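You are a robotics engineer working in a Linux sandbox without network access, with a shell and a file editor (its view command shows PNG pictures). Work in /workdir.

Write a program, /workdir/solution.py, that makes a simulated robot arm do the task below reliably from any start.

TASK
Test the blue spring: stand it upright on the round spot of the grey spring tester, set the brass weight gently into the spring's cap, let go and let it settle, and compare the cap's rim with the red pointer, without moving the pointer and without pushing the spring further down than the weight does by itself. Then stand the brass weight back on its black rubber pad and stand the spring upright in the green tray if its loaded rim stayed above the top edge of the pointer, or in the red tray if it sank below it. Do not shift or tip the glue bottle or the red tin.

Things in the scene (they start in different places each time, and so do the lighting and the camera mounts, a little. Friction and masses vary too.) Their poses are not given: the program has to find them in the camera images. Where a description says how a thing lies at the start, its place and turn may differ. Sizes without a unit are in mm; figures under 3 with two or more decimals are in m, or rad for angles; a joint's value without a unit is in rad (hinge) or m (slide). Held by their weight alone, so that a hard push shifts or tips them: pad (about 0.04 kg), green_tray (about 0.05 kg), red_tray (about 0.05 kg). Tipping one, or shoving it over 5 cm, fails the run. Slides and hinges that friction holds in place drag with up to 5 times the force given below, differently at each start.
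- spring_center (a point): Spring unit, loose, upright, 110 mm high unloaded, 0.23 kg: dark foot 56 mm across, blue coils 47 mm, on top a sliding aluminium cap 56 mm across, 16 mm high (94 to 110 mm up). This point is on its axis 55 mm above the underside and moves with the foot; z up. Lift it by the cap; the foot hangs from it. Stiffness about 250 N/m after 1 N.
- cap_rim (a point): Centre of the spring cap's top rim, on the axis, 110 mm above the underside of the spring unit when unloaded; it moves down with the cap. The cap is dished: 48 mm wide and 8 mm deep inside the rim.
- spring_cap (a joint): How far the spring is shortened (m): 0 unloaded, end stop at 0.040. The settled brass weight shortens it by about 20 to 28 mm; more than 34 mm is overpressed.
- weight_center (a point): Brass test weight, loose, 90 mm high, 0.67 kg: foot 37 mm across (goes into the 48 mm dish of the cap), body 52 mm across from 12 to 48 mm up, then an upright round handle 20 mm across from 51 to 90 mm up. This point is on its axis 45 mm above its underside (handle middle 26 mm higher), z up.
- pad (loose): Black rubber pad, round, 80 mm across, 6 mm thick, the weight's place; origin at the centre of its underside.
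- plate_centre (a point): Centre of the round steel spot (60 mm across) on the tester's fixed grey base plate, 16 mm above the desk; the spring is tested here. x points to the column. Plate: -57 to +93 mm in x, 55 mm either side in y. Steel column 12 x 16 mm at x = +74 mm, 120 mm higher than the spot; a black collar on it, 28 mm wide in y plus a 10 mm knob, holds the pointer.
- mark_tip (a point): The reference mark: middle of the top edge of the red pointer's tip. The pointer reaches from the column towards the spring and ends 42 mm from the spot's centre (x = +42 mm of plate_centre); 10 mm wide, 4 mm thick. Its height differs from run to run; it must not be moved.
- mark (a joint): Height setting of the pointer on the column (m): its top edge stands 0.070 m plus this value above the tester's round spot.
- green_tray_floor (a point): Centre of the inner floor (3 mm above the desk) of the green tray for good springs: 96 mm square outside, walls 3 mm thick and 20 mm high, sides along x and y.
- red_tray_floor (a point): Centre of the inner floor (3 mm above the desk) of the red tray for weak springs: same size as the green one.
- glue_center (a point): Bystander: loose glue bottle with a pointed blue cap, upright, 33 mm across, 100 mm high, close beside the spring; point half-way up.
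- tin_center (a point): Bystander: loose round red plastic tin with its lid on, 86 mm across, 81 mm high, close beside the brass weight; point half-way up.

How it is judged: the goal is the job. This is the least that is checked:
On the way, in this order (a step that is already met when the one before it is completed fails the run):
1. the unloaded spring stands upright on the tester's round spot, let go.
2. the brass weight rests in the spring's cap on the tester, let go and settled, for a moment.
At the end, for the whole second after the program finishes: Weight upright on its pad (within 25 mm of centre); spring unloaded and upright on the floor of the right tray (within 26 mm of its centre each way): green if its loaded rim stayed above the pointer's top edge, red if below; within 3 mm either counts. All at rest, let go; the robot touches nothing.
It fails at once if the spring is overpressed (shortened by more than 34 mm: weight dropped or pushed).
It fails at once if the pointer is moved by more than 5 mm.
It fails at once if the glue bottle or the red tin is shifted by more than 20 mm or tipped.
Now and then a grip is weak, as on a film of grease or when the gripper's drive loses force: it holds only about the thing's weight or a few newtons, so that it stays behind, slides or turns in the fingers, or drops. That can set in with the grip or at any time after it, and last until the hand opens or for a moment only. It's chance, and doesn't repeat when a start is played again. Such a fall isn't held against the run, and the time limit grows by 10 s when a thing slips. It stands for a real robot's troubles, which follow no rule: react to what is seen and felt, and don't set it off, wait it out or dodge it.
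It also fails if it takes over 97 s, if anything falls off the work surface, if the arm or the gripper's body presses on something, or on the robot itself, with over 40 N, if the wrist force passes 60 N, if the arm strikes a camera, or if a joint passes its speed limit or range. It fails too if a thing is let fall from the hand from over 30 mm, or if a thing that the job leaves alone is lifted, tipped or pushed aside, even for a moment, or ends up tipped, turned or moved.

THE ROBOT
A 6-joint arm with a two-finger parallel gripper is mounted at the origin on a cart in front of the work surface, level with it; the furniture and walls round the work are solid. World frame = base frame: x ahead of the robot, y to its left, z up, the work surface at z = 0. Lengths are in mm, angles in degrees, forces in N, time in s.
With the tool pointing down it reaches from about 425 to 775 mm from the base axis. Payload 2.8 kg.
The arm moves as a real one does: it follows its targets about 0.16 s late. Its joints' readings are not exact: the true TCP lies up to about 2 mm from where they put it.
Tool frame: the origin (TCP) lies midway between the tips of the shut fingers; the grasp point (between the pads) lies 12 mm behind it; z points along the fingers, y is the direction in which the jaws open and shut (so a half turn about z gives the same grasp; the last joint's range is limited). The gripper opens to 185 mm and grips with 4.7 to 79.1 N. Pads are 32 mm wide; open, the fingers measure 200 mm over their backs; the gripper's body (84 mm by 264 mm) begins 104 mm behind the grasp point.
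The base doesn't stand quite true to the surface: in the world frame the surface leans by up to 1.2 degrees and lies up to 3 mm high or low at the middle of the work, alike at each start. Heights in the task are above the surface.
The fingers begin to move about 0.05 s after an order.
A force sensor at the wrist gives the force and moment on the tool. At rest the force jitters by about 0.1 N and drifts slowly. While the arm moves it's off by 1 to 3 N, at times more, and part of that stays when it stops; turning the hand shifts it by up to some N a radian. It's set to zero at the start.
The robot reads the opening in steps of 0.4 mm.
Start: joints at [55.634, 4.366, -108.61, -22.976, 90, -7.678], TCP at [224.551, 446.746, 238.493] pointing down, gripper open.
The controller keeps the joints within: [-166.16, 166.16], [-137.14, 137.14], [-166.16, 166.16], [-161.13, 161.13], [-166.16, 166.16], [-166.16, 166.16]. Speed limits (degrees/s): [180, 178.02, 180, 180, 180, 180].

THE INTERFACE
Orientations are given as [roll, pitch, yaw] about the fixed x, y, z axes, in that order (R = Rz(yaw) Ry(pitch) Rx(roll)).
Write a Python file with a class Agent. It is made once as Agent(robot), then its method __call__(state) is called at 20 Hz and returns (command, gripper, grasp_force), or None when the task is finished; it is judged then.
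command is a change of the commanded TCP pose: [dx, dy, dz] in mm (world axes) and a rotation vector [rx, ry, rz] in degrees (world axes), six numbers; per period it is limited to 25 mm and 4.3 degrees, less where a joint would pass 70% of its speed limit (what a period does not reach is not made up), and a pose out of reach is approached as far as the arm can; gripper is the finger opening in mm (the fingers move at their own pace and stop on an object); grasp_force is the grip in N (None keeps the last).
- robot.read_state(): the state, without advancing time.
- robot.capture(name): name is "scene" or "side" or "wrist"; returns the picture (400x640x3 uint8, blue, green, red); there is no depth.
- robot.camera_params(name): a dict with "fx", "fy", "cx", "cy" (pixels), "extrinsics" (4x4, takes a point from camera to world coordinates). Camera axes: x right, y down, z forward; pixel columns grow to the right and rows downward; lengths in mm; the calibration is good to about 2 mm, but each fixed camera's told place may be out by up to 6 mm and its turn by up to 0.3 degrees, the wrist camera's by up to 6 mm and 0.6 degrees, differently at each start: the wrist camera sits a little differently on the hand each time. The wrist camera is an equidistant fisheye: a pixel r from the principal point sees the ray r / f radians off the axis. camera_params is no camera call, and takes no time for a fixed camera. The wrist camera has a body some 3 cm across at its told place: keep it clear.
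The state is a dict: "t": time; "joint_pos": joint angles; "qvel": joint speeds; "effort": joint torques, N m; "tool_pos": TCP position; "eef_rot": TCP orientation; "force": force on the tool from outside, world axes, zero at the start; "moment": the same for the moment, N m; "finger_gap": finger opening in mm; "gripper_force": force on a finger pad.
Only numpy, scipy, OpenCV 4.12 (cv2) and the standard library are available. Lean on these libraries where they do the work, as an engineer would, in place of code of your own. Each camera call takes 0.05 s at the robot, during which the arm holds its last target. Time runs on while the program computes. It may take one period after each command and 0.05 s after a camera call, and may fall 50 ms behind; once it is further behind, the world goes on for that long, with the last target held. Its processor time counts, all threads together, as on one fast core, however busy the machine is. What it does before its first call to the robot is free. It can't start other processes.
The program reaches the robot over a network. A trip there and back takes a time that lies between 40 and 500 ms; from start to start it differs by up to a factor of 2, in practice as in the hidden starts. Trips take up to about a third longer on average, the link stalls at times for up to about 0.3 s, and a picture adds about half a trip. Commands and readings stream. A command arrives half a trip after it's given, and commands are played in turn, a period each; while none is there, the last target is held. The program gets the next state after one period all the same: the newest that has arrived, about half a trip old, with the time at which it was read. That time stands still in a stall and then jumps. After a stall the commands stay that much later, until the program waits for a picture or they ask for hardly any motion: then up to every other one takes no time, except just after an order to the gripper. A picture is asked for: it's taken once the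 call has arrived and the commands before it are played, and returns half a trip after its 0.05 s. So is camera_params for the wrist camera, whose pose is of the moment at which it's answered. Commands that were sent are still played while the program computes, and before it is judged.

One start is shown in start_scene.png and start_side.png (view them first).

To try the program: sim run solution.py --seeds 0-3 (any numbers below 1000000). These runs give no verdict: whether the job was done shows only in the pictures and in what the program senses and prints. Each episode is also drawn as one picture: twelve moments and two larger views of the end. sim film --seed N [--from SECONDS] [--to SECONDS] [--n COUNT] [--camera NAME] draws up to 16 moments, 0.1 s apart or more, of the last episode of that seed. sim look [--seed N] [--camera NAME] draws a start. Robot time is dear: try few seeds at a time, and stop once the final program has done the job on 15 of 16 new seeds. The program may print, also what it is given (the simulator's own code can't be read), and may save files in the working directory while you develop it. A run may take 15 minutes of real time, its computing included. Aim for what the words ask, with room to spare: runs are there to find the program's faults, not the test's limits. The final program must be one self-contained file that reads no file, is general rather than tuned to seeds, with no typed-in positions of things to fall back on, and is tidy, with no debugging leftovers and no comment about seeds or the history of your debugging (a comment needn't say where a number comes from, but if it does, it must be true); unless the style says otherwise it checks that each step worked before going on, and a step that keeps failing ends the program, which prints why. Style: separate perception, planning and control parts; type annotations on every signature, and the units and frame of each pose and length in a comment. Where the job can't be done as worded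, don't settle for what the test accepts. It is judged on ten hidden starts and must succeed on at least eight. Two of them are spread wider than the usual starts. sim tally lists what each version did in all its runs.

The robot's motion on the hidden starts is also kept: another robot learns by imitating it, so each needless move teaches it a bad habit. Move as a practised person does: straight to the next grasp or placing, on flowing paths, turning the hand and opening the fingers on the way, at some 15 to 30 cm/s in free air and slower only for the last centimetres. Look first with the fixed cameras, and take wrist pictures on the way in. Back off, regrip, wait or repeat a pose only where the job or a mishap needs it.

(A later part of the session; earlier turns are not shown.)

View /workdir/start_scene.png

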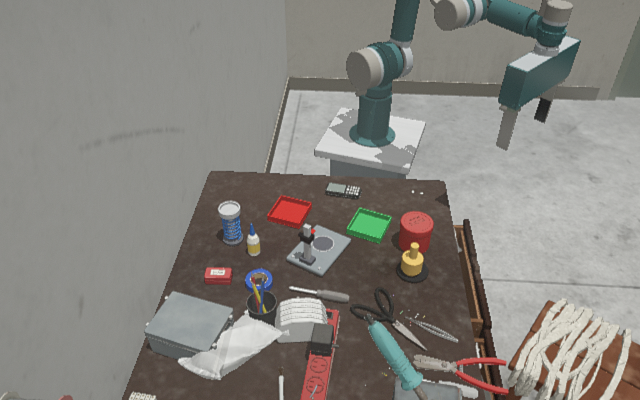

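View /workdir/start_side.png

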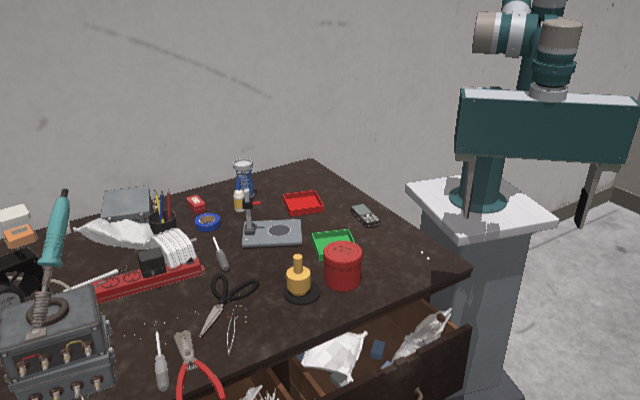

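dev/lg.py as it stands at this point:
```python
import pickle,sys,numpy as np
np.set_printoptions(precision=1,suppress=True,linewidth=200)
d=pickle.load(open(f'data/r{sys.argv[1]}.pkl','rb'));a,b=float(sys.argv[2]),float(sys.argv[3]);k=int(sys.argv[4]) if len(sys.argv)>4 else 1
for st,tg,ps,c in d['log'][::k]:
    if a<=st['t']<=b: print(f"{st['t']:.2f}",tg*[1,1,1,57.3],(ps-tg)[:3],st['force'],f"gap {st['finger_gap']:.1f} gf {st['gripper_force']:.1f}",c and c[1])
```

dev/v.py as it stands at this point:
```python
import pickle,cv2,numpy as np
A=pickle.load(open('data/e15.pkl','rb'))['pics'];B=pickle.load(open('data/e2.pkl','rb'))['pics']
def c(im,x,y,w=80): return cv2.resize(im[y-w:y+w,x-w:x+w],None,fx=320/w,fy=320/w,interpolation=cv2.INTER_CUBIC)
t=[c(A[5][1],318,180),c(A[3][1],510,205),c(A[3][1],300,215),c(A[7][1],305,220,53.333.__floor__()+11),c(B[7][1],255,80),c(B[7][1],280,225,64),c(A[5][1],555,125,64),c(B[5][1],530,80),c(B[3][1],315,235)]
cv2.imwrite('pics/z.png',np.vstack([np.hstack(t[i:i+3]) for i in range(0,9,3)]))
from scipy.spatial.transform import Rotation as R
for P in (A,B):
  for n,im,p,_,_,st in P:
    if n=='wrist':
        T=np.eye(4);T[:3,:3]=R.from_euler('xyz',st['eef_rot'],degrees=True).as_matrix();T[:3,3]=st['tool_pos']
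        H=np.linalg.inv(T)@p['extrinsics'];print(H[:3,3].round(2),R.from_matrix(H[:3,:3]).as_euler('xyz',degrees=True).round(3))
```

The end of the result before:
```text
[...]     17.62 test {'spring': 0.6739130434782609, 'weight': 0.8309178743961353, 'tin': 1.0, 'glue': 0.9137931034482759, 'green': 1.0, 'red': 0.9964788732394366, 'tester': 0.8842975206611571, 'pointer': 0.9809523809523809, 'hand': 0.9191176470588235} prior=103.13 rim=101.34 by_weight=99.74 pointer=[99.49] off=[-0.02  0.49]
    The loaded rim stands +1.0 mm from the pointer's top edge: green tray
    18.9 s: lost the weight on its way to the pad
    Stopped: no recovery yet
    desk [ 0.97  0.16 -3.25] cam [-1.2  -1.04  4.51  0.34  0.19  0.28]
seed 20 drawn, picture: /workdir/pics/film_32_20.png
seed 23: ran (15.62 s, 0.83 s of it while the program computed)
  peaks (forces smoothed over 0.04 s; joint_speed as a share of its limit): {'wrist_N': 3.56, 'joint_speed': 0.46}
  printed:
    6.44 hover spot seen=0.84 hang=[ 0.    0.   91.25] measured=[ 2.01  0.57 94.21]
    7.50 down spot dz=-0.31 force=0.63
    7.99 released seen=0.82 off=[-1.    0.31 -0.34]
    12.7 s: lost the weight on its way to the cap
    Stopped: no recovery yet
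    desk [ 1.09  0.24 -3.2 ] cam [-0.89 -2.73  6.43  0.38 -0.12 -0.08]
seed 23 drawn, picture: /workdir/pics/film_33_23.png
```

```bash
cd /workdir; echo S0; python3 dev/lg.py 0 12.4 14.2; echo S2; python3 dev/lg.py 2 4.6 5.5; echo S20; python3 dev/lg.py 20 17.5 19.2; echo S23; python3 dev/lg.py 23 11.3 13
cat > dev/v.py <<'E'
import pickle,cv2,numpy as np
t=[]
for s in (0,2,20,23):
    P=pickle.load(open(f'data/r{s}.pkl','rb'))['pics'];t.append(np.hstack([p['image'] for p in P[-3:]]))
cv2.imwrite('pics/z.png',np.vstack(t))
E
python3 dev/v.py
```

View /workdir/pics/z.png

```text
S0
12.40 [ 530.7 -273.2   64.2   76.4] [-0.1 -0.5 16.9] [-1.2  0.5 -0.7] gap 47.9 gf 0.0 48
12.45 [ 530.7 -273.2   64.    76.4] [-0.2 -0.4 12.3] [-1.4  0.2  0.6] gap 47.9 gf 0.0 48
12.50 [ 530.7 -273.2   64.    76.4] [-0.5 -0.3  8. ] [-0.4  0.9 -0.5] gap 47.9 gf 0.0 48
12.55 [ 530.7 -273.2   64.    76.4] [-0.8 -0.2  4.4] [-0.5  0.8 -0. ] gap 47.9 gf 0.0 48
12.60 [ 530.7 -273.2   64.    76.4] [-1.  -0.1  1.8] [ 0.   0.7 -0.3] gap 47.9 gf 0.0 48
12.65 [ 530.7 -273.2   64.    76.4] [-1.  -0.1  0.3] [-0.3  0.3 -0.3] gap 47.9 gf 0.0 0.0
12.70 [ 530.7 -273.2   64.    76.4] [-0.8 -0.2 -0.2] [-0.3 -0.1 -0.4] gap 47.9 gf 0.0 0.0
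12.75 [ 530.7 -273.2   64.    76.4] [-0.6 -0.4 -0.3] [-0.7 -0.   0.2] gap 47.9 gf 0.0 0.0
12.80 [ 530.7 -273.2   64.    76.4] [-0.4 -0.5 -0.1] [-0.4  0.4  0.3] gap 47.9 gf 0.0 0.0
12.85 [ 530.7 -273.2   64.    76.4] [-0.4 -0.5 -0. ] [-0.4  0.1  0.2] gap 43.0 gf 0.0 0.0
12.90 [ 530.7 -273.2   64.    76.4] [-0.4 -0.5 -0. ] [-0.2  0.4  0.2] gap 35.1 gf 0.0 0.0
12.95 [ 530.7 -273.2   64.    76.4] [-0.4 -0.5 -0.1] [-0.4  0.2  0. ] gap 26.3 gf 0.0 0.0
13.00 [ 530.7 -273.2   64.    76.4] [-0.4 -0.5 -0.1] [ 0.   0.6 -0.6] gap 19.5 gf 25.0 0.0
13.05 [ 530.4 -273.7   64.2   76.4] [ 0.  -0.  -0.2] [ 0.9 -0.1 -0.8] gap 19.5 gf 25.0 0.0
13.10 [ 530.4 -273.7   64.9   76.4] [ 0. -0. -1.] [ 1.  -0.  -1.1] gap 19.5 gf 25.0 0.0
13.15 [ 530.4 -273.7   66.3   76.4] [-0.  -0.  -2.4] [ 1.1 -0.1 -0.8] gap 19.5 gf 25.0 0.0
13.20 [ 530.4 -273.7   68.7   76.4] [ 0.  -0.  -4.8] [ 1.3 -0.1 -0.6] gap 19.5 gf 19.3 0.0
13.25 [ 530.4 -273.7   72.3   76.4] [ 0.  -0.  -8.4] [ 1.3 -0.2 -0.5] gap 19.5 gf 15.6 0.0
13.30 [ 530.5 -273.3   76.9   76.4] [ -0.1  -0.3 -13. ] [ 1.2 -0.3 -1. ] gap 19.5 gf 15.2 0.0
13.35 [ 530.7 -272.3   82.3   76.4] [ -0.4  -1.3 -18.3] [ 1.8 -0.4  0.3] gap 19.5 gf 15.1 0.0
13.40 [ 531.3 -270.3   88.2   76.4] [ -1.5  -3.  -24.7] [ 3.6 -1.1  0.7] gap 19.5 gf 15.1 0.0
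13.45 [ 532.2 -266.9   94.5   76.4] [ -3.6  -5.5 -31. ] [ 1.7 -0.2 -1. ] gap 19.5 gf 15.2 0.0
13.50 [ 533.5 -261.9  100.9   76.4] [ -6.3  -9.6 -36.2] [ 1.7  0.3 -3.3] gap 19.5 gf 15.1 0.0
13.55 [ 535.2 -255.5  107.4   76.4] [ -8.1 -15.9 -39.1] [ 1.7  0.6 -2.6] gap 19.5 gf 15.1 0.0
13.60 [ 537.2 -248.   114.1   76.4] [ -9.7 -23.5 -40.3] [-0.6 -0.3 -3. ] gap 19.5 gf 15.1 0.0
13.65 [ 539.3 -239.9  120.7   76.4] [-11.2 -31.  -40.6] [-1.9 -0.7 -1.9] gap 19.5 gf 15.1 0.0
13.70 [ 541.6 -231.5  127.4   76.4] [-12.6 -37.5 -40.9] [-1.4 -1.2 -1.6] gap 19.5 gf 15.1 0.0
13.75 [ 543.8 -223.1  134.1   76.4] [-13.7 -42.5 -41.1] [-1.7 -1.  -1. ] gap 19.2 gf 15.1 0.0
13.80 [ 543.8 -223.1  134.1   76.4] [-12.2 -37.7 -34.6] [-0.4 -1.7  1.3] gap 13.5 gf 0.0 0.0
13.85 [ 543.8 -223.1  134.1   76.4] [-10.3 -31.6 -27.8] [-1.2 -0.5  0.5] gap 4.6 gf 0.0 0.0
13.90 [ 543.8 -223.1  134.1   76.4] [ -8.3 -24.5 -21.1] [-1.4 -1.4  0.3] gap 1.8 gf 0.0 0.0
13.95 [ 543.8 -223.1  134.1   76.4] [ -6.1 -16.7 -14.4] [-2.   0.1  0.6] gap 0.7 gf 0.0 0.0
14.00 [ 543.8 -223.1  134.1   76.4] [-3.8 -9.9 -8. ] [-0.5  2.3  2.5] gap 0.4 gf 0.0 0.0
14.05 [ 543.8 -223.1  134.1   76.4] [-1.8 -5.3 -3.4] [-0.4  2.   1.7] gap 0.4 gf 0.0 0.0
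14.10 [ 543.8 -223.1  134.1   76.4] [-0.8 -2.7 -1.2] [-0.3  1.2  2.1] gap 0.4 gf 0.0 0.0
14.15 [ 543.8 -223.1  134.1   76.4] [-0.7 -1.4 -0.8] [-0.4  1.2  0.5] gap 0.4 gf 0.0 0.0
14.20 [ 543.8 -223.1  134.1   76.4] [-0.9 -0.6 -1.2] [-0.3  0.4 -0.2] gap 0.4 gf 0.0 0.0
S2
4.61 [ 648.3 -283.5  145.   100.1] [-13.4  32.7   6.1] [ 0.8 -2.1  1.2] gap 79.9 gf 0.0 80
4.66 [ 648.4 -283.6  145.   100.1] [-9.3 23.3  5. ] [ 0.6 -0.8  1. ] gap 79.9 gf 0.0 80
4.71 [ 648.4 -283.6  145.   100.1] [-6.1 15.5  4. ] [ 0.6 -2.1  1. ] gap 79.9 gf 0.0 80
4.76 [ 648.4 -283.6  145.   100.1] [-3.6  9.8  3.3] [ 1.1 -0.8  0.2] gap 79.9 gf 0.0 80
4.81 [ 648.4 -283.6  145.   100.1] [-2.   5.9  2.7] [ 1.1  0.1 -0.7] gap 79.9 gf 0.0 80
4.86 [ 648.4 -283.6  145.   100.1] [-1.2  3.5  2.4] [ 0.9 -0.5 -0.6] gap 79.9 gf 0.0 80
4.91 [ 648.4 -283.6  145.   100.1] [-0.6  2.3  2.2] [ 0.2 -0.5 -0.3] gap 79.9 gf 0.0 80
4.96 [ 650.2 -280.8  149.7  100.1] [0.3 1.2 1.6] [-0.2 -0.1 -0.4] gap 79.9 gf 0.0 80
5.21 [ 650.2 -280.8  149.7  100.1] [0.3 1.1 1.4] [ 0.  -0.1 -0. ] gap 79.9 gf 0.0 80
5.26 [ 650.2 -280.8  149.7  100.1] [0.4 1.1 1.2] [0.2 0.2 0. ] gap 79.9 gf 0.0 80
5.31 [ 650.2 -280.8  149.7  100.1] [0.4 1.  1.1] [ 0.   0.5 -0.2] gap 79.9 gf 0.0 80
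5.36 [ 650.2 -280.8  149.7  100.1] [0.4 1.  1. ] [ 0.1  0.2 -0. ] gap 79.9 gf 0.0 80
5.41 [ 650.2 -280.8  149.7  100.1] [0.4 1.  0.9] [0.1 0.7 0.1] gap 79.9 gf 0.0 80
5.46 [ 650.2 -280.8  149.7  100.1] [0.4 0.8 0.9] [ 0.1  0.3 -0.1] gap 79.9 gf 0.0 80
S20
17.78 [466.7 -23.8 153.7  88.8] [ 0.   0.6 -0.6] [-0.4 -0.1 -0.1] gap 47.9 gf 0.0 0.0
17.83 [466.7 -23.8 153.7  88.8] [ 0.   0.6 -0.6] [-0.2  0.2  0.1] gap 47.9 gf 0.0 0.0
17.88 [466.7 -23.8 153.7  88.8] [ 0.   0.6 -0.6] [-0.5 -0.  -0. ] gap 44.0 gf 0.0 0.0
17.93 [466.7 -23.8 153.7  88.8] [ 0.   0.7 -0.6] [-0.4 -0.1  0.2] gap 36.2 gf 0.0 0.0
17.98 [466.7 -23.8 153.7  88.8] [ 0.   0.6 -0.6] [-0.3 -0.   0.1] gap 27.7 gf 0.0 0.0
18.03 [466.7 -23.8 153.7  88.8] [ 0.   0.6 -0.6] [-0.7  0.1  0.1] gap 19.5 gf 25.4 0.0
18.08 [466.7 -23.2 153.4  88.8] [ 0.   0.  -0.2] [ 0.1 -0.3  0.5] gap 19.5 gf 25.0 0.0
18.13 [466.7 -23.2 154.1  88.8] [-0.  0. -1.] [ 0.1 -0.4  0.4] gap 19.5 gf 25.0 0.0
18.18 [466.7 -23.2 155.5  88.8] [-0.   0.  -2.4] [ 0.  -0.1 -0.1] gap 19.5 gf 25.0 0.0
18.23 [466.7 -23.2 157.9  88.8] [-0.   0.  -4.8] [-0.2 -0.   0.2] gap 19.5 gf 25.0 0.0
18.28 [466.7 -23.2 161.5  88.8] [-0.   0.  -8.4] [ 0.1 -0.1 -0. ] gap 19.5 gf 25.0 0.0
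18.33 [466.7 -23.2 166.1  88.8] [ -0.   0. -13.] [ 0.1 -0.3  0.2] gap 19.5 gf 25.0 0.0
18.38 [466.7 -23.2 171.4  88.8] [ -0.3   0.1 -18.3] [ 2.2 -0.6  0.7] gap 19.5 gf 25.0 0.0
18.43 [466.7 -23.2 177.1  88.8] [ -2.    0.4 -24.3] [ 0.3 -0.3 -1.2] gap 19.5 gf 25.0 0.0
18.48 [466.7 -23.2 183.1  88.8] [ -3.4   0.7 -29.1] [-0.7 -0.4 -2.8] gap 19.5 gf 25.0 0.0
18.53 [466.7 -23.2 189.1  88.8] [ -3.6   0.9 -31.6] [-0.   0.2 -2.3] gap 19.5 gf 25.0 0.0
18.58 [466.8 -23.8 194.8  88.8] [ -3.3   1.5 -32.4] [-0.8  0.8 -2.6] gap 19.5 gf 25.0 0.0
18.63 [467.1 -25.4 199.9  88.8] [ -3.2   3.1 -32.2] [-1.6  0.7 -2.9] gap 19.5 gf 25.0 0.0
18.68 [467.5 -28.3 204.3  88.9] [ -3.4   6.1 -30.9] [-2.1 -0.3 -3.2] gap 19.5 gf 25.0 0.0
18.73 [468.1 -33.1 207.7  88.9] [ -3.9  10.9 -28.4] [-2.1 -0.2 -3.2] gap 19.5 gf 25.0 0.0
18.78 [469.1 -40.  209.9  88.9] [ -4.6  17.8 -24.8] [-1.4  0.1 -2.4] gap 19.2 gf 25.0 0.0
18.83 [470.3 -48.4 211.   88.9] [ -5.4  26.1 -20.2] [-1.3  1.3 -1.6] gap 18.8 gf 25.0 0.0
18.88 [470.3 -48.4 211.   88.9] [ -4.7  24.8 -14.9] [-0.2  0.9  0.5] gap 12.1 gf 0.0 0.0
18.93 [470.3 -48.4 211.   88.9] [ -3.6  21.8 -10. ] [0.3 1.3 0.2] gap 4.3 gf 0.0 0.0
18.98 [470.3 -48.4 211.   88.9] [-2.5 17.  -6.3] [0.3 0.9 0.7] gap 1.4 gf 0.0 0.0
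19.03 [470.3 -48.4 211.   88.9] [-1.4 11.1 -3.6] [-0.6 -1.3  0.9] gap 0.4 gf 0.0 0.0
19.08 [470.3 -48.4 211.   88.9] [-0.5  6.5 -1.6] [-0.4 -0.7  1.3] gap 0.4 gf 0.0 0.0
19.13 [470.3 -48.4 211.   88.9] [-0.2  3.6 -0.6] [-0.6 -1.2  0.4] gap 0.4 gf 0.0 0.0
19.18 [470.3 -48.4 211.   88.9] [-0.3  2.2 -0.4] [-0.3 -0.8  0.1] gap 0.4 gf 0.0 0.0
S23
11.30 [ 564.2 -318.    66.6  100.4] [-0.7 -0.1 21.1] [0.3 1.2 0.7] gap 47.9 gf 0.0 48
11.35 [ 564.2 -318.    65.   100.4] [-0.7 -0.1 17.8] [-1.5  1.2  0.3] gap 47.9 gf 0.0 48
11.40 [ 564.2 -318.    64.2  100.4] [-0.8 -0.1 13.7] [-0.2  1.4 -0.6] gap 47.9 gf 0.0 48
11.45 [ 564.2 -318.    64.   100.4] [-0.9  0.   9.5] [ 1.2  2.  -0.1] gap 47.9 gf 0.0 48
11.50 [ 564.2 -318.    64.   100.4] [-1.1  0.1  5.6] [0.2 0.4 0.1] gap 47.9 gf 0.0 48
11.55 [ 564.2 -318.    64.   100.4] [-1.2  0.2  2.6] [ 0.2 -0.3 -0.3] gap 47.9 gf 0.0 48
11.60 [ 564.2 -318.    64.   100.4] [-1.2  0.2  0.8] [-0.2  0.1 -0.2] gap 47.9 gf 0.0 0.0
11.65 [ 564.2 -318.    64.   100.4] [-1.1  0.2 -0.1] [-0.7  0.5 -0.5] gap 47.9 gf 0.0 0.0
11.70 [ 564.2 -318.    64.   100.4] [-0.9  0.  -0.3] [-0.3  0.8 -0.2] gap 47.9 gf 0.0 0.0
11.75 [ 564.2 -318.    64.   100.4] [-0.6 -0.1 -0.2] [-0.1  0.7  0.3] gap 45.1 gf 0.0 0.0
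11.80 [ 564.2 -318.    64.   100.4] [-0.5 -0.2 -0. ] [-0.3  0.6  0.1] gap 37.6 gf 0.0 0.0
11.85 [ 564.2 -318.    64.   100.4] [-0.5 -0.2  0. ] [-0.4  0.5  0. ] gap 29.1 gf 0.0 0.0
11.90 [ 564.2 -318.    64.   100.4] [-0.3 -0.2  0.1] [3.7 0.8 0.4] gap 19.9 gf 2.2 0.0
11.95 [ 563.9 -318.1   64.3  100.4] [ 0.   0.  -0.2] [ 0.5  0.6 -0.4] gap 19.5 gf 25.0 0.0
12.00 [ 563.9 -318.1   65.   100.4] [-0. -0. -1.] [ 0.6  0.6 -0.3] gap 19.5 gf 25.0 0.0
12.05 [ 563.9 -318.1   66.5  100.4] [-0.  -0.  -2.4] [ 0.5  0.7 -0.5] gap 19.5 gf 25.0 0.0
12.10 [ 563.9 -318.1   68.9  100.4] [ 0.   0.  -4.8] [ 0.6  0.8 -0.4] gap 19.5 gf 25.0 0.0
12.15 [ 563.9 -318.1   72.5  100.4] [ 0.   0.  -8.4] [ 0.6  0.9 -0.4] gap 19.5 gf 18.2 0.0
12.20 [ 563.9 -317.7   76.9  100.4] [ -0.   -0.4 -12.9] [ 0.6  0.6 -0.2] gap 19.5 gf 17.2 0.0
12.25 [ 564.1 -316.5   82.   100.4] [ -0.3  -1.5 -18. ] [1.6 0.2 2.9] gap 19.5 gf 17.1 0.0
12.30 [ 564.3 -314.    87.2  100.4] [ -1.3  -3.  -23.8] [3.2 0.6 0.8] gap 19.5 gf 17.1 0.0
12.35 [ 564.6 -309.9   92.4  100.4] [ -3.1  -6.  -28.5] [ 0.7 -0.2 -2.5] gap 19.5 gf 17.1 0.0
12.40 [ 565.1 -303.8   97.2  100.4] [ -4.4 -11.5 -30.9] [ 1.5  1.1 -2.4] gap 19.5 gf 17.1 0.0
12.45 [ 565.8 -296.   101.6  100.4] [ -5.  -19.3 -30.7] [ 0.6 -0.3 -1.2] gap 19.5 gf 17.1 0.0
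12.50 [ 566.5 -287.   105.8  100.4] [ -5.2 -28.  -28.8] [-0.6 -0.9 -1.1] gap 19.5 gf 17.1 0.0
12.55 [ 567.4 -277.2  109.9  100.4] [ -5.3 -36.2 -26.5] [-1.2 -1.8 -0.8] gap 19.5 gf 17.1 0.0
12.60 [ 568.2 -267.   113.8  100.4] [ -4.9 -43.2 -23.9] [-1.9 -1.7 -1.4] gap 19.2 gf 17.1 0.0
12.65 [ 569.1 -256.8  117.8  100.4] [ -3.4 -48.9 -20.6] [-1.9 -2.5  1.2] gap 17.4 gf 12.3 0.0
12.70 [ 569.1 -256.8  117.8  100.4] [ -1.2 -42.1 -14.2] [ 0.2 -2.6  1.6] gap 6.0 gf 0.0 0.0
12.75 [ 569.1 -256.8  117.8  100.4] [ -0.3 -33.1  -9.7] [-0.3 -0.5  1.5] gap 2.1 gf 0.0 0.0
12.80 [ 569.1 -256.8  117.8  100.4] [  0.  -22.7  -6.4] [ 0.1 -0.1  0.9] gap 0.7 gf 0.0 0.0
12.85 [ 569.1 -256.8  117.8  100.4] [  0.3 -12.6  -3.4] [0.  1.5 0.8] gap 0.4 gf 0.0 0.0
12.90 [ 569.1 -256.8  117.8  100.4] [ 0.7 -5.4 -0.9] [-0.   2.3  1.4] gap 0.4 gf 0.0 0.0
12.95 [ 569.1 -256.8  117.8  100.4] [ 1.  -1.5  0.4] [-0.   1.4  1.1] gap 0.4 gf 0.0 0.0
13.00 [ 569.1 -256.8  117.8  100.4] [1.  0.1 0.7] [-0.4  1.3  0.6] gap 0.4 gf 0.0 0.0
```

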